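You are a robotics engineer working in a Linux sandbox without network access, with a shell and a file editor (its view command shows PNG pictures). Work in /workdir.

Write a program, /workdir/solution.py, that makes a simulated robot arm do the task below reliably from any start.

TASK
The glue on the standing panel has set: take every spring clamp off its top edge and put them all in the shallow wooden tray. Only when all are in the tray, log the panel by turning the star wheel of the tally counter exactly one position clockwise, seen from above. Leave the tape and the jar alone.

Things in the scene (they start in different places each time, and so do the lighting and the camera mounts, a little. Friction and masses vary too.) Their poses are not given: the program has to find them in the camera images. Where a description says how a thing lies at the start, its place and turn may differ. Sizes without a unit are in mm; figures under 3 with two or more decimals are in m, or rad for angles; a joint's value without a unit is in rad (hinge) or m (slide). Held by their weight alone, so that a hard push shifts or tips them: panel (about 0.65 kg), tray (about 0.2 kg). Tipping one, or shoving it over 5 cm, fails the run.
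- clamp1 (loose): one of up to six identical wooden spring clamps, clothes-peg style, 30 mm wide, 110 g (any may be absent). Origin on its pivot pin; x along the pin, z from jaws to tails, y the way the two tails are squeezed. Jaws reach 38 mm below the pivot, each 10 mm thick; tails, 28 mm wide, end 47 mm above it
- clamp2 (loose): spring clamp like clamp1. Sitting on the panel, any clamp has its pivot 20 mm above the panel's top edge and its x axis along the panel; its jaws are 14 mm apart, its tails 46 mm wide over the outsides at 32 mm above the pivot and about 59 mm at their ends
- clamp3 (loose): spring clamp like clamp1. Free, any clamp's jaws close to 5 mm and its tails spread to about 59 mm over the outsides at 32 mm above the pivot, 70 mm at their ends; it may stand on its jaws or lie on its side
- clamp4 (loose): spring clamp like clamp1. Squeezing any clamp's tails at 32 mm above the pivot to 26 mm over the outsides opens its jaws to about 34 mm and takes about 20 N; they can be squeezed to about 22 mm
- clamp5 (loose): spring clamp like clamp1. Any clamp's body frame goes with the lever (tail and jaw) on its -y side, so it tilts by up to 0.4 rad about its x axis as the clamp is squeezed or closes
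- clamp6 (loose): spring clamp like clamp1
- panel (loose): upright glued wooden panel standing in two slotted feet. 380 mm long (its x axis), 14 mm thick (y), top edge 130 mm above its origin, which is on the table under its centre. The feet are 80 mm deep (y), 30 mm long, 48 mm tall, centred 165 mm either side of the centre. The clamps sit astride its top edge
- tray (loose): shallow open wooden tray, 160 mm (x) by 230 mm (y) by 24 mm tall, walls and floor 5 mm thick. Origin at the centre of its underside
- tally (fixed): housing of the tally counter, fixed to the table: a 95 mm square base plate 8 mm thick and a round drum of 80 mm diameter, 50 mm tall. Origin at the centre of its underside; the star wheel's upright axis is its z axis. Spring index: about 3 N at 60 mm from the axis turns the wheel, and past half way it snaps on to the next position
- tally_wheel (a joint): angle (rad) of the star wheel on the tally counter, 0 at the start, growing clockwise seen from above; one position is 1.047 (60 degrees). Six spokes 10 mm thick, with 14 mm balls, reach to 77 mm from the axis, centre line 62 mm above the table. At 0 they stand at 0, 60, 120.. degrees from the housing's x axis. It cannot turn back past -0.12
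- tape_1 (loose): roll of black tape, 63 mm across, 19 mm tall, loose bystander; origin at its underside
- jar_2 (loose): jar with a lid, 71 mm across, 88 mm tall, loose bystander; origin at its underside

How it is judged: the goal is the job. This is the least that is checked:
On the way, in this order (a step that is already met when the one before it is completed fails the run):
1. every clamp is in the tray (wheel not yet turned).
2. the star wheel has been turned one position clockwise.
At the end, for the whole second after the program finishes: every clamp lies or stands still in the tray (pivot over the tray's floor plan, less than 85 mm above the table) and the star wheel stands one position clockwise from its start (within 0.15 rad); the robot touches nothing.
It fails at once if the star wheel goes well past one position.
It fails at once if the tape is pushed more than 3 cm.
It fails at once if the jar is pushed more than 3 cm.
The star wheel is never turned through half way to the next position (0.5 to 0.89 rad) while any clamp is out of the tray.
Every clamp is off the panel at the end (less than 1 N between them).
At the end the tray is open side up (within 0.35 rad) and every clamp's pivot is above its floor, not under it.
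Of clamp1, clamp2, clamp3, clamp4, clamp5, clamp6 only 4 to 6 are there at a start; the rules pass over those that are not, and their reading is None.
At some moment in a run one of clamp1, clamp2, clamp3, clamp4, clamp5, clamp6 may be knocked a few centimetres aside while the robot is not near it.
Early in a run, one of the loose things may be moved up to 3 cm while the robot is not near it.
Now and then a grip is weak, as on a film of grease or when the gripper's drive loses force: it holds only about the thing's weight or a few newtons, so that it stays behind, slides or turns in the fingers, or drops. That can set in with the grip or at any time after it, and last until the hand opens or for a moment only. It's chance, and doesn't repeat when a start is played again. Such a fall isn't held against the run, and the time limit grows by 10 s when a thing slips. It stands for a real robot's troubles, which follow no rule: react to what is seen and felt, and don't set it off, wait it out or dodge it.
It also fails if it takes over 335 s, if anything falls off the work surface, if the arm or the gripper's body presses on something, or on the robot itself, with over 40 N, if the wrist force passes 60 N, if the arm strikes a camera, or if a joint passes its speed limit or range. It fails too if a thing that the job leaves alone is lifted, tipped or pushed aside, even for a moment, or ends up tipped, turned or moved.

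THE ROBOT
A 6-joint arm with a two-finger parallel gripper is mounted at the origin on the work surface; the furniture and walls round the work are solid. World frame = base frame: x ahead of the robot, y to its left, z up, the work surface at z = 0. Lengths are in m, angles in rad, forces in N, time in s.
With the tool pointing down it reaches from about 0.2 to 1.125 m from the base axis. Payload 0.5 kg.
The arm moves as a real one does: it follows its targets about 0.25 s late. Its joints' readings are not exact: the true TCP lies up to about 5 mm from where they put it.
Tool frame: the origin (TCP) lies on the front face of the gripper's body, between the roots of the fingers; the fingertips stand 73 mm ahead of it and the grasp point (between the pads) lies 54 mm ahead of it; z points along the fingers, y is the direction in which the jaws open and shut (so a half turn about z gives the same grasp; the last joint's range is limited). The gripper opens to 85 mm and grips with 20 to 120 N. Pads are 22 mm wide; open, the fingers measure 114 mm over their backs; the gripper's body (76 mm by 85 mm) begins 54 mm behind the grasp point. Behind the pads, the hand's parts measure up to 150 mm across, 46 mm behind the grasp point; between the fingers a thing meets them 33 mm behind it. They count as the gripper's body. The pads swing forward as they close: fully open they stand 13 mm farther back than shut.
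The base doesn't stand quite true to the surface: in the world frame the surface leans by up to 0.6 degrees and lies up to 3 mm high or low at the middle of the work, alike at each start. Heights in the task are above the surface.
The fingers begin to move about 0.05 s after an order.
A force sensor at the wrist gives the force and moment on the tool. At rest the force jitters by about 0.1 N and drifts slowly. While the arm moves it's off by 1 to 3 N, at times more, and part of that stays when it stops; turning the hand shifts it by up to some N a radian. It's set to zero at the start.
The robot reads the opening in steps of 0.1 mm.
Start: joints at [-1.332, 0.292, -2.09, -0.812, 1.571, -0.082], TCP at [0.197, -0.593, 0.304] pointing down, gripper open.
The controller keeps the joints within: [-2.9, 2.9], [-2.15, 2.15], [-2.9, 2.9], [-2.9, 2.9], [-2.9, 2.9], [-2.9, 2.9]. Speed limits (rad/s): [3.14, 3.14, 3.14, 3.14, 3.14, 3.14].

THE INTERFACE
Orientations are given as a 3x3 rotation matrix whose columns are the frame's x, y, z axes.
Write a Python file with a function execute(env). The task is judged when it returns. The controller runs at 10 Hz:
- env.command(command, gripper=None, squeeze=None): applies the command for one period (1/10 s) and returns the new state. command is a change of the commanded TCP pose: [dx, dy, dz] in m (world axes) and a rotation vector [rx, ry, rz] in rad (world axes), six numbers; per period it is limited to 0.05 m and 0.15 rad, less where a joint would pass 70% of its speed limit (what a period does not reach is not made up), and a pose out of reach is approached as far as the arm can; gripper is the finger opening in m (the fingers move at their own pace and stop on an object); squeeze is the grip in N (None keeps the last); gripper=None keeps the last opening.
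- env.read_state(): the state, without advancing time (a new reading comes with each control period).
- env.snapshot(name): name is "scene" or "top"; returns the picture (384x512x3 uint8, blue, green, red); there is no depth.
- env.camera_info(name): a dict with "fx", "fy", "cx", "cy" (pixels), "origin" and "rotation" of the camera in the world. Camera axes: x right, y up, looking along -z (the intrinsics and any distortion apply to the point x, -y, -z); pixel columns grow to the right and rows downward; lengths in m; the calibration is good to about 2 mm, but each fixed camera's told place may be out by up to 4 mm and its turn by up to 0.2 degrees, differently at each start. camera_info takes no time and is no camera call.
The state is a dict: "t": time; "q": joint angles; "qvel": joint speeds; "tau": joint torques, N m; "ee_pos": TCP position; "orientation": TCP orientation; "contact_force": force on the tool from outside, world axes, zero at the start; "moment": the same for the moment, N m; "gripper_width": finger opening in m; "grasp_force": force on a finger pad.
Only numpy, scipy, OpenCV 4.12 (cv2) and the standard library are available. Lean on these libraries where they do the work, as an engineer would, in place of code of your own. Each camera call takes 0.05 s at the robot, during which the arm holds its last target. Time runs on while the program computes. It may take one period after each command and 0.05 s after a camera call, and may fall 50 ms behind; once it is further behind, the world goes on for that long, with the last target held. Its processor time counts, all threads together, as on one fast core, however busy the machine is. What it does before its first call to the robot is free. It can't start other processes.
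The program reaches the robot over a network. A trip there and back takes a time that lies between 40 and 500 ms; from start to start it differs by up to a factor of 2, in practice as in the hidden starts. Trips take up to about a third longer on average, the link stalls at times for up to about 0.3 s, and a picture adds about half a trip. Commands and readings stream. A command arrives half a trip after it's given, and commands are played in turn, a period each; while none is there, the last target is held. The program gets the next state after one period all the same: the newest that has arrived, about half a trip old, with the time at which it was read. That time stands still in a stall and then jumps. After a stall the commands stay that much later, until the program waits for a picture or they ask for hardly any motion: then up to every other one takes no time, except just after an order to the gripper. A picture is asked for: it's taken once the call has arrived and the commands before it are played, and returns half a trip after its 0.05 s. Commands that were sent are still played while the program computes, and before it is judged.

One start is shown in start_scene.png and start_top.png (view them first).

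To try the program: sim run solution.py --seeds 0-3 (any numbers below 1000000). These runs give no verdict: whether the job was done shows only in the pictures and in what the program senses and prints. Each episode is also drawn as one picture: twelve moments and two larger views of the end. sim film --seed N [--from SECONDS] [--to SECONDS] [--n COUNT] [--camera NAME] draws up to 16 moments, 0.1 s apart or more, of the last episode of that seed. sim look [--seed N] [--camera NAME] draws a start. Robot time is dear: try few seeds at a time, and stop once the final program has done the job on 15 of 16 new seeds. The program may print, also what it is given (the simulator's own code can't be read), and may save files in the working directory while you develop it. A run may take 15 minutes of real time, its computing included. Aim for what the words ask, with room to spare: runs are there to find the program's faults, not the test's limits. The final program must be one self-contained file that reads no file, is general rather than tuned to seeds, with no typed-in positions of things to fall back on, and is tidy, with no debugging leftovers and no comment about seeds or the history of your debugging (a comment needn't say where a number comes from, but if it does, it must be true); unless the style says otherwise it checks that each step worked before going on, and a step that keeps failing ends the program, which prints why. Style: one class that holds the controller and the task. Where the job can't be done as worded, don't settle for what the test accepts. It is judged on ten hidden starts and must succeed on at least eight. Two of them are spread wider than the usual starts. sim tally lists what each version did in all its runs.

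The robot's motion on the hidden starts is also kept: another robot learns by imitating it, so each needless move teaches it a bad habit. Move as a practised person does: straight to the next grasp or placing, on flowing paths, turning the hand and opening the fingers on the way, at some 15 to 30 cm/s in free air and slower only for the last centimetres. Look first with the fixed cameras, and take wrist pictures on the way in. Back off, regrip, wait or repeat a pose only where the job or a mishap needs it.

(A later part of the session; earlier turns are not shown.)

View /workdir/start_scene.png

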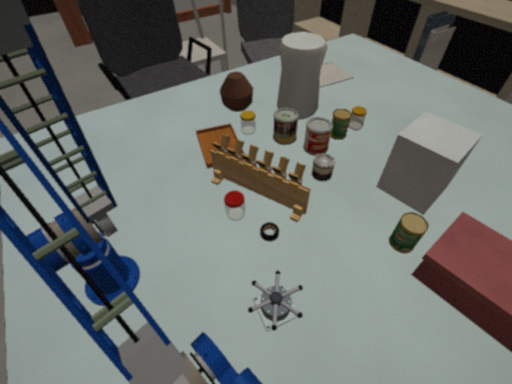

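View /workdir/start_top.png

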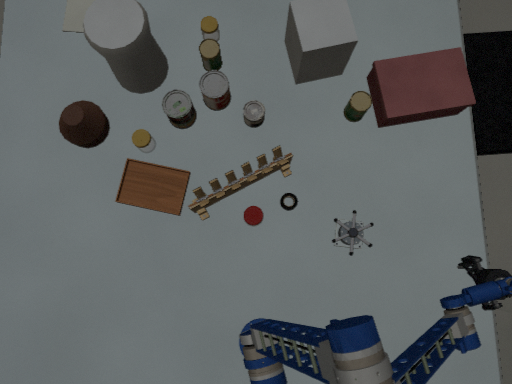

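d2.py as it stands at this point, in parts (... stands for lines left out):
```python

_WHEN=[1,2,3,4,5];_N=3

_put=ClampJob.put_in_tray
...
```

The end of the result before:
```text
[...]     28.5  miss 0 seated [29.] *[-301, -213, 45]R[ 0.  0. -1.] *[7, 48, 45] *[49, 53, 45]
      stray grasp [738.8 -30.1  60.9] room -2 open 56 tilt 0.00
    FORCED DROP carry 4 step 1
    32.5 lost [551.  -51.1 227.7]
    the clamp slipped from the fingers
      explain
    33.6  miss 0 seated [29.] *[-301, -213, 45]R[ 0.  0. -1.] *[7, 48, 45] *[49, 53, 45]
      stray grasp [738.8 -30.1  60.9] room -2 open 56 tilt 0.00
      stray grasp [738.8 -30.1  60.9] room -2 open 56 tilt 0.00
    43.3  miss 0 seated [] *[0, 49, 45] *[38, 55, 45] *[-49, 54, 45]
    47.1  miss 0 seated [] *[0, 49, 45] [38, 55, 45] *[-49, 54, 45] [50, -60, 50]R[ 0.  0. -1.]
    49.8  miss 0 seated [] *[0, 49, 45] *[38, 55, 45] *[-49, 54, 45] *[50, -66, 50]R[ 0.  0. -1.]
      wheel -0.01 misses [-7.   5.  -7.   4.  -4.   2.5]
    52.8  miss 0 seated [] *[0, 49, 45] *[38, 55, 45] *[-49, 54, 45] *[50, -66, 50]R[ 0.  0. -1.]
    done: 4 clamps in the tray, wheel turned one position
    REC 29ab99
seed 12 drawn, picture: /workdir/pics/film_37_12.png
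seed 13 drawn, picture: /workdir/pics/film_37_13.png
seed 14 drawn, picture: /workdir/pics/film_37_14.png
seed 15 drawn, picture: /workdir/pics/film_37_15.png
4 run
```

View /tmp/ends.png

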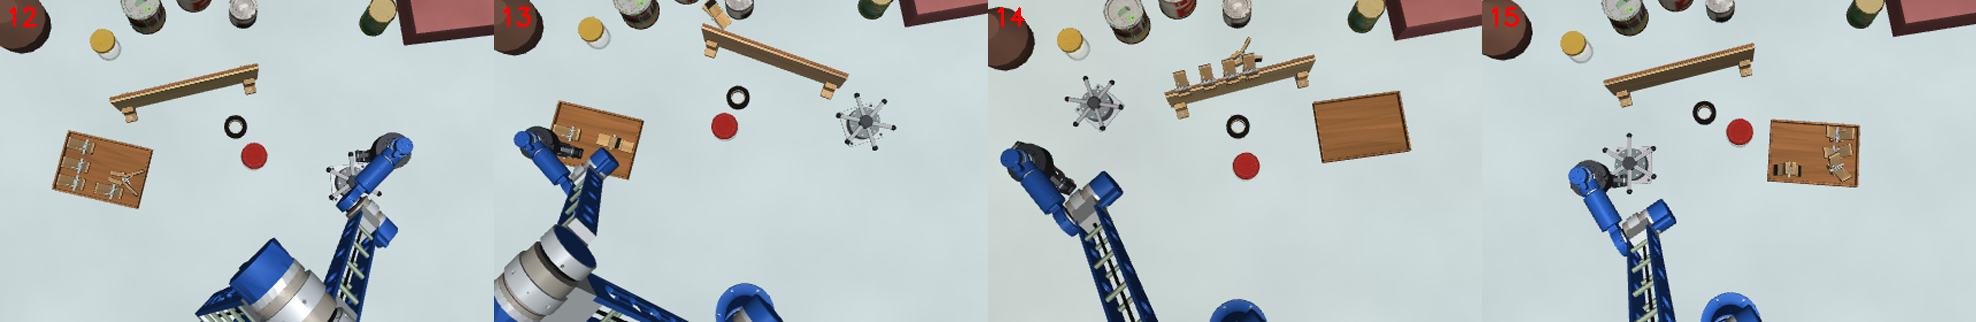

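```bash
cd /workdir; cat > scan.py <<'E'
import glob,os,sys
from rv import *
for f in sorted(glob.glob('data/run_*.pkl'),key=os.path.getmtime)[-int(sys.argv[1]):]:
  r=pickle.load(open(f,'rb'))
  if 'notes' not in r: continue
  e=Rep(r);j=ClampJob(e);j.survey();P0={k:getattr(j,k).copy() for k in('jar','tape')};o=[];tl=0
  for i,(n,s,im) in enumerate(r['pics']):
    if n=='top' and i>1 and s['t']<25:
      e.i=i;j.find_bystanders(j.look('top'))
      for k in P0:
        if np.linalg.norm(P0[k]-getattr(j,k))>.007: o.append((k,round(s['t'],1),(getattr(j,k)-P0[k]).round(3)[:2].tolist()));P0[k]=getattr(j,k).copy()
  n=0;an=[]
  for c,g,sq,s in r['log']:
    n=n+1 if g==.026 else 0
    if n>8 and (abs(s['gripper_width']-.0263)>.0006 or abs(s['grasp_force']-13.4)>1.5): an.append((round(s['t'],1),round(s['gripper_width']*1e3,1),round(s['grasp_force'],1)))
  print(f[9:15],o,an[:6])
E
python3 scan.py 20 | sed 's/np.float64//g'; sim film --seed 4 --from 0.5 --to 6.5 --n 16 --camera top
```

View /workdir/pics/part_4_4.png

```text
d3cfe3 [] []
af1173 [] []
6e8bfd [] [(6.1, 26.3, 17.7), (6.2, 26.3, 17.7), (6.3, 26.3, 17.7), (6.4, 26.3, 17.7), (6.5, 26.3, 17.7), (6.6, 26.3, 17.8)]
b4ac3f [] [(7.0, 26.3, 18.0), (7.1, 26.3, 18.0), (7.2, 26.3, 18.0), (7.3, 26.3, 18.0), (7.4, 26.3, 18.0), (7.5, 26.3, 18.0)]
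1842d3 [] []
ff01c3 [] [(6.7, 26.3, 16.1), (6.8, 26.3, 16.1), (6.9, 26.3, 16.1), (7.0, 26.3, 16.1), (7.1, 26.3, 16.1), (7.2, 26.3, 16.1)]
9b2c12 [] []
028fcd [] [(6.1, 26.5, 19.7), (6.2, 26.5, 19.7), (6.3, 26.5, 19.7), (31.0, 26.5, 18.7), (31.1, 26.5, 18.7), (31.2, 26.5, 18.7)]
20d208 [] [(67.4, 26.3, 20.4)]
abe744 [] []
b18039 [] []
29ab99 [] [(11.3, 26.3, 14.9), (11.4, 26.3, 14.9), (11.5, 26.3, 14.9), (11.6, 26.3, 14.9), (11.7, 26.3, 14.9), (11.8, 26.3, 14.9)]
85bd1b [] [(12.0, 26.5, 18.9), (12.1, 26.5, 18.9), (12.2, 26.5, 18.9), (12.3, 26.5, 18.9), (12.4, 26.5, 18.9), (12.5, 26.5, 18.8)]
picture: /workdir/pics/part_4_4.png
```

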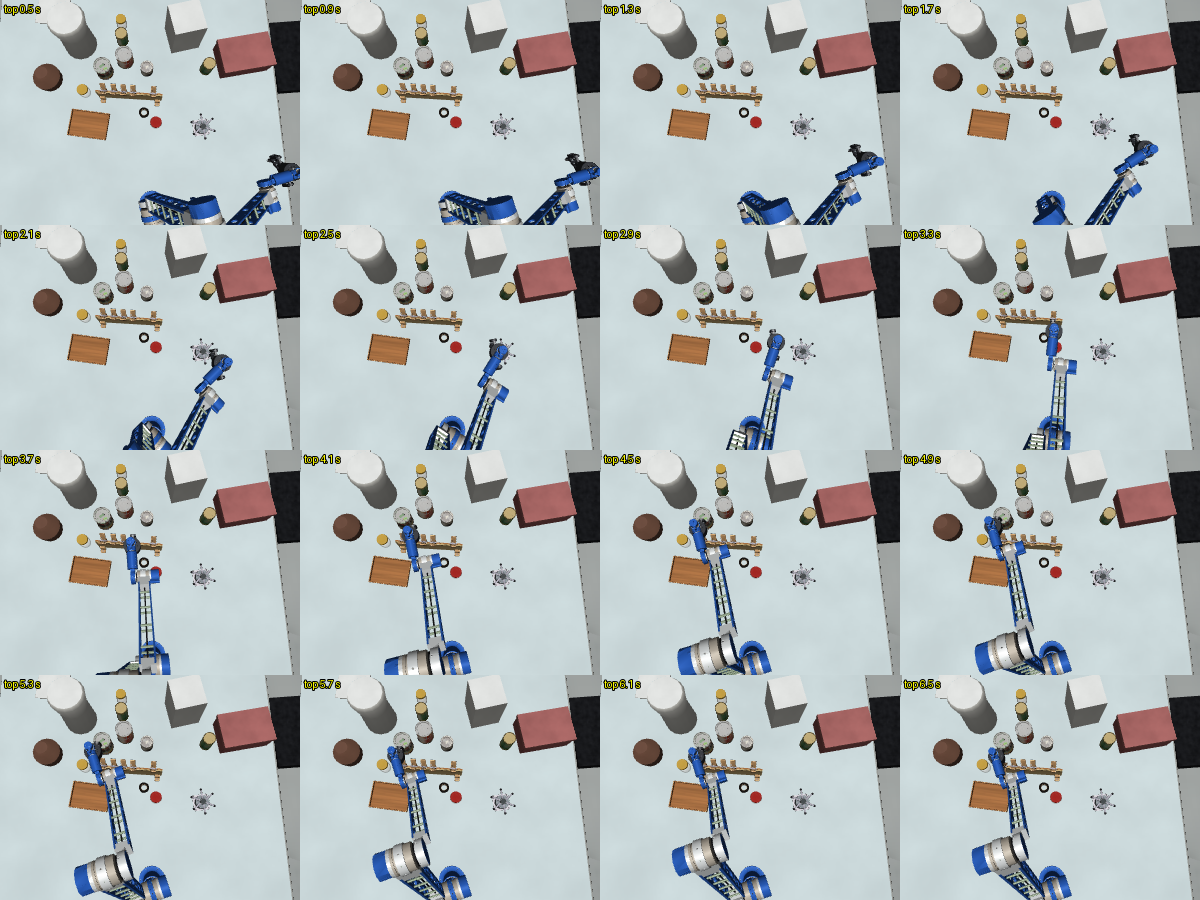

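```bash
cd /workdir; cp solution.py v1.py; python3 - <<'E'
from ed import *
rep("MAX_FAILURES = 4\n","ROOMY = 0.003               # least clearance that counts as free\nMAX_FAILURES = 4\n")
rep("CLUTTER_HEIGHT = 0.14","CLUTTER_HEIGHT = 0.13")
rep("as three crossed boxes that span a twelve-sided prism","as six crossed boxes that fill a twelve-sided prism")
rep("def wrap(",'''def yaw_of(rotation):
    """The yaw of a hand that points down, or is tilted about its closing direction."""
    return np.arctan2(rotation[0, 1], -rotation[1, 1])


def azimuth_of(point):
    return np.arctan2(point[1], point[0])


def last_joint(position, rotation):
    """Roughly the last joint's angle at a hand pose."""
    return wrap(azimuth_of(position) - 0.1 - yaw_of(rotation))


def wrap(''')
between("    def run(self):","    # ------------------------------------------------------------ perception",'''    def run(self):
        self.survey()
        self.clear_clamps()
        self.turn_wheel()
        self.make_sure_all_in_tray(lambda: self.look_from_aside(self.tray))
        print(f"done: {self.count} clamps in the tray, wheel turned one position")

    def clear_clamps(self):
        failures, fewest = 0, self.count + 1
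        while True:
            self.find_missing()
            left = self.count - sum(map(self.in_tray, self.loose))
            if left <= 0:
                return
            failures, fewest = (0, left) if left < fewest else (failures + 1, fewest)
            if failures > MAX_FAILURES + 2:
                raise RuntimeError(f"{left} clamp(s) still out of the tray after repeated tries")
            if self.pick(self.choose_grasp()):
                self.put_in_tray()

    def pick(self, grasp):
        """Go to a clamp and close on it; the tray is checked while the fingers close."""
        outcome = self.approach(grasp)
        if outcome == "interrupted":
            return False
        self.seated = [s for s in self.seated if s != grasp.place]
        self.loose = [c for c in self.loose if c is not grasp.clamp]
        self.last_known = grasp.position
        if outcome == "bump" and self.position[2] > grasp.position[2] + 0.012:
            print("the hand met something on its way to a clamp")
            self.blocked.append(grasp)
            return False
        self.hold(1)
        for _ in range(2):
            self.held, self.opening = grasp, grasp.closed
            self.hold(1)
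            # The pads swing forward as they close and would press a fallen clamp into the table.
            for rise in grasp.rises:
                self.step(self.position + rise * UP, self.rotation)
            self.update(self.look("top"))
            self.wait_for_fingers()
            too_wide = self.state["gripper_width"] > 0.048
            if self.holding() and not too_wide:
                return True
            print(f"no firm hold on the clamp (opening {self.state['gripper_width']:.3f} m)")
            self.let_go()
            if not too_wide or grasp.clamp:
                break
        self.blocked.append(grasp)
        return False

    def approach(self, grasp):
        """Bring the open hand round a clamp, creeping in where there is little room."""
        def panel_has_moved():
            # The survey is the only picture so far, so the first approach takes another on the way in.
            if self.rechecked or np.linalg.norm((self.position - grasp.position)[:2]) > 0.14:
                return False
            self.rechecked = True
            self.update(self.look("top"))
            return all(np.linalg.norm((self.seat(s) - grasp.position)[:2]) > 0.003 for s in self.seated)

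        if grasp.room >= ROOMY:
            return self.travel(grasp.position, grasp.rotation, opening=grasp.opening, watch=panel_has_moved)
        outcome = self.travel(grasp.position + 0.09 * UP, grasp.rotation, opening=grasp.opening, entry=0.0)
        return self.follow([grasp.position], grasp.rotation, speed=0.025) if outcome == "done" else outcome

    def put_in_tray(self):
        """Carry the held clamp to a free place and release it; the panel is checked while the fingers open."""
        for attempt in range(MAX_FAILURES):
            spot = self.plan_spot(self.held)
            outcome = self.travel(spot.position, spot.rotation, hang=spot.hang)
            if outcome == "lost":
                print("the clamp slipped from the fingers")
                self.last_known = self.measured_position()
                self.let_go()
                self.update(self.look("top"))
                return
            # A clamp that has slid down in the fingers meets the floor early.
            if outcome == "done" or np.linalg.norm(self.position - spot.position) < (0.045 if attempt else 0.025):
                break
            print("the clamp met something on its way to the tray")
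            self.look_from_aside(self.tray)
        else:
            raise RuntimeError("the way into the tray stays blocked")
        # The pads draw back as they open and would lift the clamp, so the hand sinks meanwhile.
        self.opening = spot.opening
        for _ in range(3):
            self.step(self.position - spot.sink / 3 * UP, self.rotation)
        self.held = None
        self.loose.append(spot.clamp)
        self.update(self.look("top"))
        self.wait_for_fingers()

    def let_go(self):
        self.opening, self.held = self.held.opening, None
        self.hold(1)
        self.wait_for_fingers()

    def turn_wheel(self):
        """Push one spoke round with the shut fingers, once every clamp has been seen in the tray."""
        spoke, rotation = self.plan_push()
        turned = 0.0

        def lower_behind_spoke():
            point = self.push_point(spoke - turned + WHEEL_STEP / 2)
            if np.linalg.norm(point - self.position) > 0.001 and self.travel(point, rotation, opening=0.0) != "done":
                raise RuntimeError("the fingers met something on their way between the wheel's spokes")

        lower_behind_spoke()
        self.make_sure_all_in_tray(lower_behind_spoke)
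        for _ in range(MAX_FAILURES):
            lower_behind_spoke()
            angles = np.linspace(spoke - turned + WHEEL_STEP / 2, spoke - WHEEL_STEP / 2 - 0.05, 10)[1:]
            moments = [self.state["moment"]]
            self.follow([self.push_point(a) for a in angles], rotation, speed=0.06,
                        watch=lambda: moments.append(self.state["moment"]))
            self.hold(1)
            self.follow([self.position + 0.08 * UP], rotation)
            # All six positions look alike: the spring's resistance tells that the wheel went on by one.
            felt = np.linalg.norm(np.array(moments) - moments[0], axis=1).max() > 0.12
            off = wrap(spoke - self.spoke_direction(), WHEEL_STEP)
            if abs(off) < 0.12 and (felt or turned):
                return
            turned = off % WHEEL_STEP if abs(off) >= 0.12 else 0.0
            print(f"the wheel has turned {turned:.2f} rad; pushing again")
        raise RuntimeError("the wheel does not go on to its next position")

    def make_sure_all_in_tray(self, step_back):
        """See every clamp in the tray in fresh pictures; fetch any that is not, then call `step_back`."""
        for _ in range(MAX_FAILURES):
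            self.update(self.look("top"))
            if not all(c.seen for c in self.loose):
                self.confirm_loose(self.look("scene"))
            if not all(c.seen for c in self.loose):
                self.look_from_aside(self.tray, 0.7)
            if sum(map(self.in_tray, self.loose)) >= self.count:
                return
            self.clear_clamps()
            step_back()
        raise RuntimeError("the clamps do not stay in the tray")

    def find_missing(self):
        """Move the arm out of the cameras' way to find a missing clamp; seated ones may hide it until they are off."""
        for swing in (0.35,) if self.seated else (0.35, 0.7, -0.7, 1.1):
            if self.missing() and not (self.seated and self.searched_near is self.last_known):
                self.look_from_aside(self.last_known, swing)
        self.searched_near = self.last_known
        if self.missing() and not self.seated and all(map(self.in_tray, self.loose)):
            if not self.floor_under(self.last_known):
                raise RuntimeError(f"{self.missing()} clamp(s) cannot be found")
            print("a clamp last seen in the tray shows nowhere outside it: taken to lie among the others")
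            self.count -= self.missing()

    def look_from_aside(self, target, swing=0.5):
        azimuth = np.clip(azimuth_of(target) + swing, -1.25, 1.35)
        radius = np.clip(np.linalg.norm(self.position[:2]), 0.45, 0.55)
        position = np.array([radius * np.cos(azimuth), radius * np.sin(azimuth), 0.24])
        rotation = self.rotation if self.held else pointing_down(yaw_of(self.rotation))
        self.travel(position, rot_z(azimuth - azimuth_of(self.position)) @ rotation,
                    hang=PINCHED_HANG if self.held else 0.02, entry=0.0)
        self.update(self.look("top"))

    # -------------------------------------------------------------- planning

    def seat(self, place):
        return placed(np.array([place, 0.0, SEAT_Z]), self.panel)

    def missing(self):
        return max(self.count - len(self.seated) - len(self.loose) - bool(self.held), 0)

    def in_tray(self, clamp):
        return bool(np.all(abs(local(clamp.pivot, self.tray)[:2]) < TRAY_INSIDE - 0.003) and clamp.pivot[2] < 0.075)

    def floor_under(self, point):
        return TRAY_FLOOR * np.all(abs(local(point, self.tray)[:2]) < TRAY_INSIDE + 0.005)

    def height_map(self, but=None):
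        shapes = [placed(PANEL, self.panel), placed(TRAY_WALLS, self.tray), placed(TALLY, self.wheel)]
        shapes += [placed(shape, pose) for shape, pose in ((JAR, self.jar), (TAPE, self.tape)) if pose is not None]
        shapes += [placed(SEATED_SOLID + (s, 0, 0), self.panel) for s in self.seated]
        shapes += [FREE_SOLID @ c.rotation.T + c.pivot for c in self.loose if c is not but]
        parts = np.concatenate(shapes)
        tops = parts[:, :, 2].max(1)
        outlines = np.round(cell(parts)[..., ::-1] * 16).astype(np.int32)
        heights = np.zeros(MAP_SIZE, np.float32)
        for i in np.argsort(tops):
            cv2.fillConvexPoly(heights, cv2.convexHull(outlines[i]), float(tops[i]), shift=4)
        return np.maximum(heights, self.clutter)

    def choose_grasp(self):
        """A stray clamp that the hand has room for, else the seated clamp nearest to the tray."""
        strays = [self.plan_stray_grasp(c) for c in self.loose if not self.in_tray(c)]
        best = max(strays, key=lambda g: g.room, default=None)
        if best and (best.room >= ROOMY or not self.seated):
            if best.room < -0.025:
                raise RuntimeError("a fallen clamp lies where the hand cannot reach it")
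            return best
        place = min(self.seated, key=lambda s: np.linalg.norm(self.seat(s)[:2] - self.tray[:2]))
        yaw = self.pick_yaw + wrap(self.panel[2] - self.pick_yaw, np.pi)
        return SimpleNamespace(position=self.seat(place) + TAIL_GRIP * UP, rotation=pointing_down(yaw), opening=OPEN,
                               closed=PINCHED, rises=(), room=np.inf, place=place, clamp=None, skew=0.0)

    def stray_grasps(self, clamp):
        """Ways to pinch a fallen clamp along whichever of its axes lies level, each with a cost in metres of room."""
        upper = np.sign(clamp.rotation[2, 1])
        holds = [(1, (0, 0, TAIL_GRIP), OPEN, PINCHED, 0.002), (1, (0, 0, -0.016), 0.056, 0.0, 0.0),
                 (0, (0, 0, -0.02), 0.056, 0.0, 0.0), (0, (0, 0, -0.02), 0.046, 0.0, 0.002),
                 (0, (0, 0.024 * upper, 0.032), 0.046, 0.0, 0.005)]
        for axis, where, opening, closed, cost in holds:
            across, point = clamp.rotation[:, axis], clamp.pivot + clamp.rotation @ where
            if abs(across[2]) > 0.6:
                continue
            for tilt, skew in product((0.0, -0.25, 0.25, -0.5, 0.5, -0.7, 0.7), (0.0, -0.3, 0.3)):
                lowest = self.floor_under(point) + 0.008 + 0.015 * np.cos(tilt) + 0.011 * abs(np.sin(tilt))
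                yield SimpleNamespace(position=np.r_[point[:2], max(point[2], lowest)],
                                      rotation=pointing_down(azimuth_of(across) + np.pi / 2 + skew) @ rot((0, tilt, 0)),
                                      opening=opening, closed=closed, rises=(0.003, 0.003) if closed else (0.002,),
                                      place=None, clamp=clamp, skew=skew, cost=cost + 0.01 * abs(tilt) + 0.015 * abs(skew))

    def plan_stray_grasp(self, clamp):
        """The roomiest grasp of a fallen clamp, preferably not one that has already failed."""
        options = list(self.stray_grasps(clamp))
        heights = self.height_map()
        for opening in {g.opening for g in options}:
            group = [g for g in options if g.opening == opening]
            rooms = clearance(heights, np.array([g.position for g in group]), np.array([g.rotation for g in group]),
                              hand_points(opening))
            for grasp, room in zip(group, rooms):
                grasp.room = room
                grasp.cost += 0.008 * sum(np.linalg.norm(g.position - grasp.position) < 0.01
                                          and g.rotation[:, 2] @ grasp.rotation[:, 2] > 0.99 for g in self.blocked)
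        best = max(options, key=lambda g: min(g.room, 0.01) - g.cost)
        best.rotation = self.easier(best.position, best.rotation)
        return best

    def plan_spot(self, grasp):
        """Where to release the held clamp: standing in the next free slot, or else wherever it fits best."""
        if grasp.clamp:
            pivot = rot_z(grasp.skew) @ (grasp.clamp.pivot - grasp.position) @ grasp.rotation
            attitude = grasp.rotation.T @ rot_z(grasp.skew) @ grasp.clamp.rotation
        else:
            pivot, attitude = np.array([0, 0, PINCHED_HANG - 0.038]), pointing_down(0.0)
        opening = 0.08 if grasp.closed else 0.044
        body = np.unique((PINCHED_SOLID if grasp.closed else FREE_SOLID).reshape(-1, 3), axis=0) @ attitude.T + pivot
        points = np.concatenate([body, hand_points(opening)])
        load = SimpleNamespace(rotation=grasp.rotation, pivot=pivot, body=body, points=points,
                               hang=-(points @ grasp.rotation[2]).min() if grasp.clamp else PINCHED_HANG)
        upright = (grasp.rotation @ attitude)[2, 2] > 0.9
        heights = self.height_map()
        slot = self.next_slot(load, heights) if upright else None
        position, rotation = slot or self.roomiest_spot(load, heights, (0.003,) if upright else (0.004, 0.02, 0.035))
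        landing = rotation @ attitude
        clamp = free_clamp(np.r_[(position + rotation @ pivot)[:2], TRAY_FLOOR - (FREE @ landing[2]).min()], landing)
        if slot and not grasp.clamp:
            bias = np.median(self.misses, axis=0) if self.misses else 0.0
            position, clamp.aim = position - bias, clamp.pivot - bias
        return SimpleNamespace(position=position, rotation=rotation, opening=opening, hang=load.hang, clamp=clamp,
                               sink=0.007 if grasp.closed and upright else 0.0)

    def release_poses(self, load, heights, places, yaws, drops):
        """Hand poses for all tray places, yaws and drop heights, with their room and their place and drop indices."""
        rotations = np.array([rot_z(yaw - yaw_of(load.rotation)) @ load.rotation for yaw in yaws])
        i, j, k = np.indices((len(places), len(yaws), len(drops))).reshape(3, -1)
        positions = placed(np.c_[places, np.zeros(len(places))], self.tray)[i] - rotations[j] @ load.pivot
        positions[:, 2] = TRAY_FLOOR + load.hang + np.array(drops)[k]
        room = clearance(heights, positions, rotations[j], load.points)
        room[np.array([abs(last_joint(self.tray, r)) > 2.55 for r in rotations])[j]] = -1.0
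        return positions, rotations[j], room, i, k

    def next_slot(self, load, heights):
        """The hand pose for the first slot that is free, nudged away from its neighbours if need be."""
        nudges = np.mgrid[-3:4, -1:2].reshape(2, -1).T * (0.003, 0.005)
        places = (np.array(self.slots)[:, None] + nudges).reshape(-1, 2)
        yaw = self.place_yaw + wrap(self.tray[2] - self.place_yaw, np.pi)
        positions, rotations, room, i, _ = self.release_poses(load, heights, places, [yaw], [0.003])
        slot, nudge = np.divmod(i, len(nudges))
        merit = np.minimum(room, 0.006) - 0.3 * np.linalg.norm(nudges, axis=1)[nudge] - slot
        best = np.where(room >= ROOMY, merit, -np.inf).argmax()
        return (positions[best], rotations[best]) if room[best] >= ROOMY else None

    def roomiest_spot(self, load, heights, drops):
        """The hand pose anywhere over the tray that has room, drops the clamp least and leaves most slots free."""
        places = np.mgrid[-5:6, -8:9].reshape(2, -1).T * 0.01
        yaws = self.tray[2] + np.arange(12) * np.pi / 6
        positions, rotations, room, _, k = self.release_poses(load, heights, places, yaws, drops)
        outline = local(positions[:, None] + load.body[::4] @ rotations.transpose(0, 2, 1), self.tray)[..., :2]
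        room = np.minimum(room, (TRAY_INSIDE - abs(outline).max(1)).min(1))
        slots_taken = sum(np.all(abs(outline - slot) < (0.02, 0.03), axis=2).any(1) for slot in self.slots)
        best = np.argmax(np.minimum(room, 0.005) - 0.2 * np.array(drops)[k] - 0.002 * slots_taken
                         + 0.04 * np.linalg.norm(outline.mean(1), axis=1) + 0.001 * rotations[:, :, 1] @ self.rotation[:, 1])
        return positions[best], rotations[best]

    def push_point(self, angle):
        return placed(np.array([PUSH_RADIUS, 0.0, PUSH_Z]), (self.wheel[0], self.wheel[1], angle))

    def plan_push(self):
        """The spoke with room round it for which the hand travels and turns least, and the hand's rotation."""
        heights = self.height_map()
        cv2.circle(heights, tuple(int(c) for c in cell(self.wheel)[::-1]), int(0.084 / CELL), 0.0, -1)
        spokes = self.wheel[2] + np.arange(6) * WHEEL_STEP
        positions = np.array([self.push_point(a + d) for a in spokes for d in (0.55, 0.0, -0.6)])
        rotations = [self.easier(self.push_point(a), pointing_down(a)) for a in spokes]
        room = clearance(heights, positions, np.repeat(rotations, 3, 0), hand_points(0.0)).reshape(6, 3).min(1)
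        effort = [np.linalg.norm(p - self.position) + 0.05 * abs(wrap(yaw_of(r) - yaw_of(self.rotation)))
                  for p, r in zip(positions[::3], rotations)]
        best = np.argmax(np.minimum(room, 0.025) - 0.05 * np.array(effort))
        return spokes[best], rotations[best]

    def easier(self, position, rotation):
        """Of a hand rotation and its half turn, the one that is near and leaves the last joint in range."""
        now = last_joint(self.position, self.rotation)

        def effort(r):
            joint = last_joint(position, r)
            return abs(joint - now) + 0.3 * abs(joint) + 10 * (abs(joint) > 2.4)

        return min((rotation, rotation @ rot_z(np.pi)), key=effort)

    # ---------------------------------------------------------------- motion

    def measured_position(self):
        return self.state["ee_pos"] + GRASP_AHEAD * self.state["orientation"][:, 2]

    def holding(self):
        return self.state["grasp_force"] > 2.0 or self.state["gripper_width"] > self.held.closed + 0.004

    def step(self, position, rotation):
        """Command one period towards a pose, within the controller's limits so that the target stays known."""
        turn = Rotation.from_matrix(rotation @ self.rotation.T).as_rotvec()
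        move = position - self.position
        share = 1.0 / max(1.0, np.linalg.norm(turn) / 0.145, np.linalg.norm(move) / 0.04)
        rotation = rot(share * turn) @ self.rotation
        shift = share * move - GRASP_AHEAD * (rotation[:, 2] - self.rotation[:, 2])
        self.state = self.env.command(np.r_[shift, share * turn], gripper=self.opening, squeeze=SQUEEZE)
        self.position, self.rotation = self.position + share * move, rotation
        self.forces.append(self.state["contact_force"])

    def hold(self, periods):
        for _ in range(periods):
            self.step(self.position, self.rotation)

    def wait_for_fingers(self):
        """Wait until the fingers have reached their opening or stand still on something."""
        self.state = self.env.read_state()
        for _ in range(15):
            before = self.state
            if abs(before["gripper_width"] - self.opening) < 0.003:
                return
            self.hold(1)
            if (self.state["t"] > before["t"] + 0.05 and self.state["grasp_force"] > 2.0
                    and abs(self.state["gripper_width"] - before["gripper_width"]) < 0.0005):
                return

    def travel(self, goal, rotation, hang=0.02, entry=0.04, opening=None, watch=None):
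        """Rise, cross over whatever lies between with `hang` below the grasp point, and come down on the goal."""
        line = np.linspace(self.position, goal, 15)
        radii = np.linalg.norm(line[:, :2], axis=1)
        inmost = min(0.38, radii[0], radii[-1])
        line[:, :2] *= np.maximum(inmost / radii, 1.0)[:, None]
        heights, reach = self.height_map(), int(0.06 / CELL)
        line[:, 2] = [heights[i - reach:i + reach, j - reach:j + reach].max() + hang + 0.03
                      for i, j in np.maximum(cell(line).astype(int), reach)]
        line[0, 2] = max(line[0, 2], self.position[2])
        line[-1, 2] = max(line[-1, 2], goal[2] + entry)
        # Keep the corners of a string drawn taut over those heights and round the base.
        keep = [0]
        while keep[-1] < len(line) - 1:
            ahead = np.arange(len(line) - 1, keep[-1], -1)
            keep.append(ahead[np.argmax(np.round((line[ahead, 2] - line[keep[-1], 2]) / (ahead - keep[-1]), 6))])
        line[:, 2] = np.interp(np.arange(len(line)), keep, line[keep, 2])
        keep = np.union1d(keep, np.flatnonzero(radii < inmost))
        speed = np.clip(1.2 * (radii.min() - WRIST_LINK), 0.15, SPEED)
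        return self.follow([*line[keep], goal], rotation, [*keep / keep[-1], 1.0], speed, opening, watch)

    def follow(self, corners, rotation, progress=None, speed=SPEED, opening=None, watch=None):
        """Stream a smooth path through corners, at which the turn to `rotation` has made `progress`.

        The fingers go to `opening` once they are clear of the start. Returns "done", or stops early with
        "bump" on contact, "lost" when the held clamp has gone, or "interrupted" when `watch()` is true.
        """
        origin, start = self.position, self.rotation
        spin = (last_joint(origin, start) - last_joint(corners[-1], rotation)
                + azimuth_of(corners[-1]) - azimuth_of(origin))
        tilt = Rotation.from_matrix(rot_z(-spin) @ rotation @ start.T).as_rotvec()
        span = max(np.hypot(spin, np.linalg.norm(tilt)) * TURN_RADIUS, 1e-6)
        progress = np.linspace(0, 1, len(corners) + 1)[1:] if progress is None else progress
        nodes = [np.r_[origin, 0.0]] + [np.r_[c, f * span] for c, f in zip(corners, progress)]
        points = timed(rounded(nodes, 0.045), speed)
        pace = np.gradient(np.r_[[nodes[0]], points], axis=0)[1:-1]
        outward = points[:-1, :2] / np.linalg.norm(points[:-1, :2], axis=1, keepdims=True)
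        points[:-1] += LEAD * pace
        points[:-1, :2] += BOW * np.tanh(pace[:, 2:3] / 0.004) * outward
        empty = 0
        for i, point in enumerate(points):
            if opening is not None and (np.linalg.norm(point[:3] - origin) > 0.09 or i > len(points) / 2):
                self.opening = opening
            part = min(point[3] / span, 1.0)
            self.step(point[:3], rot_z(part * spin) @ rot(part * tilt) @ start)
            change = self.forces[-1] - self.forces[0]
            if np.linalg.norm([change[0], change[1], max(change[2], 0.0)]) > BUMP:
                self.halt()
                return "bump"
            empty = empty + 1 if self.held and not self.holding() else 0
            if empty >= 2:
                return "lost"
            if watch and watch():
                return "interrupted"
        return "done"

    def halt(self):
        """Take the target back to just above where the arm met resistance."""
        goal = self.measured_position() + 0.003 * UP
        for _ in range(self.forces.maxlen):
            self.step(goal, self.rotation)

''')
rep("from types import","from itertools import product\nfrom types import")
rep("def height_map(self, but=None):","def height_map(self):");rep("c.pivot for c in self.loose if c is not but]\n        parts","c.pivot for c in self.loose]\n        parts")
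rep("""        self.pick_yaw = self.place_yaw = None
""","""        self.searched_near = None
        self.rechecked = False
        self.blocked = []               # grasps that have failed
        self.pick_yaw = self.place_yaw = None
""")
rep("wrap(self.yaw()))","yaw_of(self.rotation))")
rep("""            joints = [np.arctan2(p[1], p[0]) - 0.1 - yaw for p, yaw in zip((self.panel, self.tray), yaws)]
            return abs(yaws[0] - yaws[1]) + 0.25 * abs(yaws[0] - yaw_of(self.rotation)) + 10 * (max(map(abs, joints)) > 2.35)
""","""            joint = max(abs(azimuth_of(pose) - 0.1 - yaw) for pose, yaw in zip((self.panel, self.tray), yaws))
            return abs(yaws[0] - yaws[1]) + 0.25 * abs(yaws[0] - yaw_of(self.rotation)) + 10 * (joint > 2.35)
""")
rep("view = SimpleNamespace(name=name, **","view = SimpleNamespace(name=name, pale=None, **")
rep('if not hasattr(view, "pale"):',"if view.pale is None:")
rep("def wheel_angle(self)","def spoke_direction(self)")
rep("""        return self.fit_wheel(top := self.look("top"), self.find_wheel(top))[2]""","""        return self.find_wheel(self.look("top"))[2]""")
rep("""            heaped = covered(view, [c.shape for c in self.loose if c is not clamp])[window][mask > 0].mean() > 0.3
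""","""            others = covered(view, [c.shape for c in self.loose if c is not clamp])
            heaped = view.name == "top" and others[window][mask > 0].mean() > 0.3
""")
between("        patches = blobs(grown(grown(grown(self.clamp_votes","    def explain",'''        pale = self.clamp_votes(view) > 0.3
        # Thin streaks count only off the tray, whose shaded walls can look pale.
        pale &= grown(grown(grown(pale, 1), -2), 1) | ~covered(view, [placed(TRAY, self.tray)], 2)
        near_arm = grown(view.hidden, 2)
        patches = [p[pale[p[:, 1], p[:, 0]]] for p in blobs(grown(pale, 1), 50)]
        return [p for p in patches if len(p) >= 30 and not near_arm[p[:, 1], p[:, 0]].any()
                and (self.missing() or any(np.linalg.norm(project(view, c.pivot) - p.mean(0)) < 30 for c in self.loose))]

''')
rep("elif value > 50:\n                self.loose.append(clamp)","elif value > 40:\n                self.loose.append(clamp)\n            else:\n                return")
rep("""                if value > score(old.shape) + 15:
                    self.loose = [clamp if c is old else c for c in self.loose]
                continue
""","""                if value > score(old.shape) + 15:
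                    self.loose = [clamp if c is old else c for c in self.loose]
                return
""")
rep("""            yaws = np.linspace(0, np.pi if abs(rest[2, 2]) > 0.9 else 2 * np.pi, 6 if abs(rest[2, 2]) > 0.9 else 12, False)
""","""            yaws = np.arange(6 if abs(rest[2, 2]) > 0.9 else 12) * np.pi / 6
""")
save()
E
sed -i 's/wheel_angle/spoke_direction/g' dbg.py; python3 off.py | cut -c1-150 | head -5; (echo; echo '_WHEN=[1,2,3,4,5];_N=3'; cat drop.py) > d2.py; bash go.sh 13-14 d2.py
```

View /tmp/ends.png

```text
0 0.23 0.03 0.04 6 [-144.7  -84.7  -32.    25.9   84.1  140.6] [423.1   3.6   0. ] [ 438.  -105.2    0. ] [-1.   0.8 -0. ] -1.60 0.11 [  0. -52.  86.]
1 0.22 0.03 0.04 6 [-137.8  -85.2  -30.4   29.    86.7  141.3] [468.5 -15.2   0. ] [409.  -98.5   0. ] [ 3.  -1.5 -0. ] -1.43 -0.05 [ -0. -52.  86.] 0
2 0.23 0.03 0.04 5 [-140.4  -29.6   29.7   79.3  141.4] [435.6  31.1   0. ] [532.8  10.    0. ] [-2.3  2.   0. ] 0.99 -0.22 [ -0. -52.  86.] 0
3 0.19 0.03 0.04 4 [-25.8  27.2  85.2 140.8] [375.6  44.    0. ] [553.5 -59.    0. ] [ 0.5  2.  -0. ] -1.90 -0.16 [  0. -52.  86.] 0
4 0.20 0.03 0.05 5 [-138.7  -25.7   26.5   80.5  139.4] [459.6 -31.5   0. ] [529.5  37.5   0. ] [ 0.5 -0.5  0. ] -1.67 -0.16 [  0. -52.  86.] 0
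seed 13: stopped at 78.23 s: the arm or the gripper's body pressed on something with over 40 N (gripper body on clamp6_lever_c1) (78.23 s, 3.75 s of it while the program computed)
  peaks (forces smoothed over 0.04 s; joint_speed as a share of its limit): {'wrist_N': 24.5, 'joint_speed': 0.33}
  printed:
    0.3  panel [649.7 -83.   68.8] tray [451.9 394.4 165.8] miss 0 seated [-88.  31.  81. 140.]
    FORCED DROP carry 0 step 2
    6.5 lost [619.1 177.8 281.2]
    the clamp slipped from the fingers
      explain
    7.5  miss 0 seated [-88.  31.  81.] *[-391, 274, 23]R[0.  1.  0.3]
      stray grasp [747.9  43.6  25.3] room -8 open 46 tilt 0.25
    9.8  miss 0 seated [-88.  31.] [-391, 274, 23]R[0.  1.  0.3]
    FORCED DROP carry 1 step 2
    11.4 lost [612.8 124.3 264.5]
    the clamp slipped from the fingers
      explain
    12.5  miss 1 seated [-88.] *[-395, 275, 23]R[0.  1.  0.3] *[-379, 368, 40]
    13.8  miss 1 seated [-88.] *[-395, 275, 23]R[0.  1.  0.3] *[-379, 368, 40]
      looked from aside
      stray grasp [751.9  41.6  23. ] room -3 open 56 tilt 0.00
      stray grasp [728.8 -55.3  71.8] room 5 open 85 tilt 0.00
    15.8 bump [674.2   0.4 205. ]
    the hand met something on its way to a clamp
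    16.5 bump [678.3  -4.4 206.3]
    16.7  miss 2 seated [-88.] [-395, 275, 23]R[0.  1.  0.3]
      looked from aside
      stray grasp [751.9  41.6  23. ] room -2 open 56 tilt 0.00
      explain
    19.5  miss 1 seated [] *[-410, 274, 23]R[0.  1.  0.3] *[-369, 374, 40]
    24.0  miss 1 seated [] *[-409, 274, 23]R[0.  1.  0.3] *[-374, 371, 40] [0, -52, 45]
      looked from aside
      looked from aside
      looked from aside
      looked from aside
      stray grasp [765.9  38.6  23. ] room -2 open 56 tilt 0.00
      stray grasp [723.5 -56.9  71.8] room 5 open 85 tilt 0.25
    40.8  miss 1 seated [] *[-410, 274, 23]R[0.  1.  0.3] *[-4, -54, 45]
    no firm hold on the clamp (opening 0.026 m)
      explain
    44.1  panel [653.2 -83.   68.8] miss 1 seated [] *[-409, 274, 23]R[0.  1.  0.3] *[-3, -55, 45] *[-383, 358, 23]R[0.  1.  0.3]
      looked from aside
      explain
    46.3  miss 1 seated [] *[-409, 274, 23]R[0.  1.  0.3] [-3, -55, 45] *[-385, 357, 23]R[0.  1.  0.3]
      looked from aside
      explain
    50.5  miss 1 seated [] *[-407, 274, 23]R[0.  1.  0.3] *[-3, -62, 45] *[-385, 357, 23]R[0.  1.  0.3]
      looked from aside
      explain
    55.8  miss 1 seated [] *[-405, 273, 23]R[0.  1.  0.3] *[-1, -89, 45] *[-385, 357, 23]R[0.  1.  0.3]
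      looked from aside
      stray grasp [761.9  40.6  23. ] room -2 open 56 tilt 0.00
      stray grasp [761.4 -46.3  55.4] room 8 open 46 tilt 0.25
    60.3  miss 1 seated [] [-405, 273, 23]R[0.  1.  0.3] *[-1, -89, 45]
    FORCED DROP carry 3 step 4
    62.4 lost [599.9 182.  205.2]
    the clamp slipped from the fingers
      explain
    63.4  miss 0 seated [] *[-407, 274, 23]R[0.  1.  0.3] *[-1, -87, 45] *[-387, 347, 23]R[0.  1.  0.3] *[-340, 382, 40]
      stray grasp [762.9  39.6  23. ] room 2 open 56 tilt 0.00
      stray grasp [766.1 -37.1  55.4] room 4 open 46 tilt 0.25
      stray grasp [687.7 -59.4  71.8] room -2 open 46 tilt 0.25
    66.6  miss 0 seated [] [-407, 274, 23]R[0.  1.  0.3] *[-1, -89, 45] [-340, 382, 40]
    71.1  miss 0 seated [] *[-410, 274, 23]R[0.  1.  0.3] [-1, -89, 45] *[-340, 383, 40] [20, 0, 28]R[0.  1.  0.3]
      stray grasp [765.9  38.6  23. ] room -2 open 56 tilt 0.00
      stray grasp [687.7 -60.4  71.8] room -2 open 46 tilt 0.25
seed 14: ran (61.48 s, 1.43 s of it while the program computed)
  peaks (forces smoothed over 0.04 s; joint_speed as a share of its limit): {'wrist_N': 3.6, 'joint_speed': 0.48}
  printed:
    0.3  panel [615.3 -16.3 103.3] tray [ 502.2 -331.   186.3] miss 0 seated [-84. -26.  23.  79. 141.]
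    FORCED DROP carry 0 step 1
    5.7 lost [ 584.1 -203.   271.7]
    the clamp slipped from the fingers
    FORCED DROP carry 1 step 3
    10.0 lost [ 575.1 -223.6  236.2]
    the clamp slipped from the fingers
      explain
    10.9  miss 0 seated [-27.  21.  79. 141.] *[-239, -297, 15]R[-1.  0.  0.]
      stray grasp [701.3   4.7  26.6] room -3 open 56 tilt 0.70
    13.2  miss 0 seated [ 21.  79. 141.] [-239, -297, 15]R[-1.  0.  0.]
      stray grasp [702.3   4.7  26.4] room -3 open 56 tilt 0.50
      stray grasp [703.3   3.7  26.4] room 7 open 56 tilt 0.50
    29.0  miss 0 seated [ 79. 141.] *[2, 42, 45] *[47, 53, 45]
    FORCED DROP carry 4 step 2
    30.9 lost [ 565.2 -162.3  174.9]
    the clamp slipped from the fingers
      explain
    31.7  miss 0 seated [ 79. 141.] [2, 42, 45] [47, 53, 45] *[-240, -296, 15]R[-1.  0.  0.]
      stray grasp [702.3   3.6  26.4] room 7 open 56 tilt 0.50
    34.4  miss 0 seated [ 79. 141.] *[2, 42, 45] *[47, 53, 45]
    37.9  miss 0 seated [ 79. 141.] [2, 42, 45] *[47, 53, 45] [0, -60, 20]R[-1. -0.  0.]
    41.9  miss 0 seated [141.] *[3, 42, 45] *[47, 53, 45] *[3, -66, 20]R[-1. -0.  0.]
    50.0  miss 0 seated [] *[1, 42, 45] *[47, 53, 45] *[3, -66, 20]R[-1. -0.  0.] *[-42, 41, 45]
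    57.5  miss 0 seated [] *[1, 42, 45] *[47, 52, 45] *[3, -66, 20]R[-1. -0.  0.] *[-40, 40, 45] *[-53, -52, 45]
      wheel -0.01 misses [-3.  10.  -4.   9.  -2.5  9.5]
    60.1  miss 0 seated [] *[1, 42, 45] *[47, 53, 45] *[3, -66, 20]R[-1. -0.  0.] *[-40, 40, 45] *[-53, -52, 45]
    done: 5 clamps in the tray, wheel turned one position
    REC abe744
seed 13 drawn, picture: /workdir/pics/film_39_13.png
seed 14 drawn, picture: /workdir/pics/film_39_14.png
2 run
```

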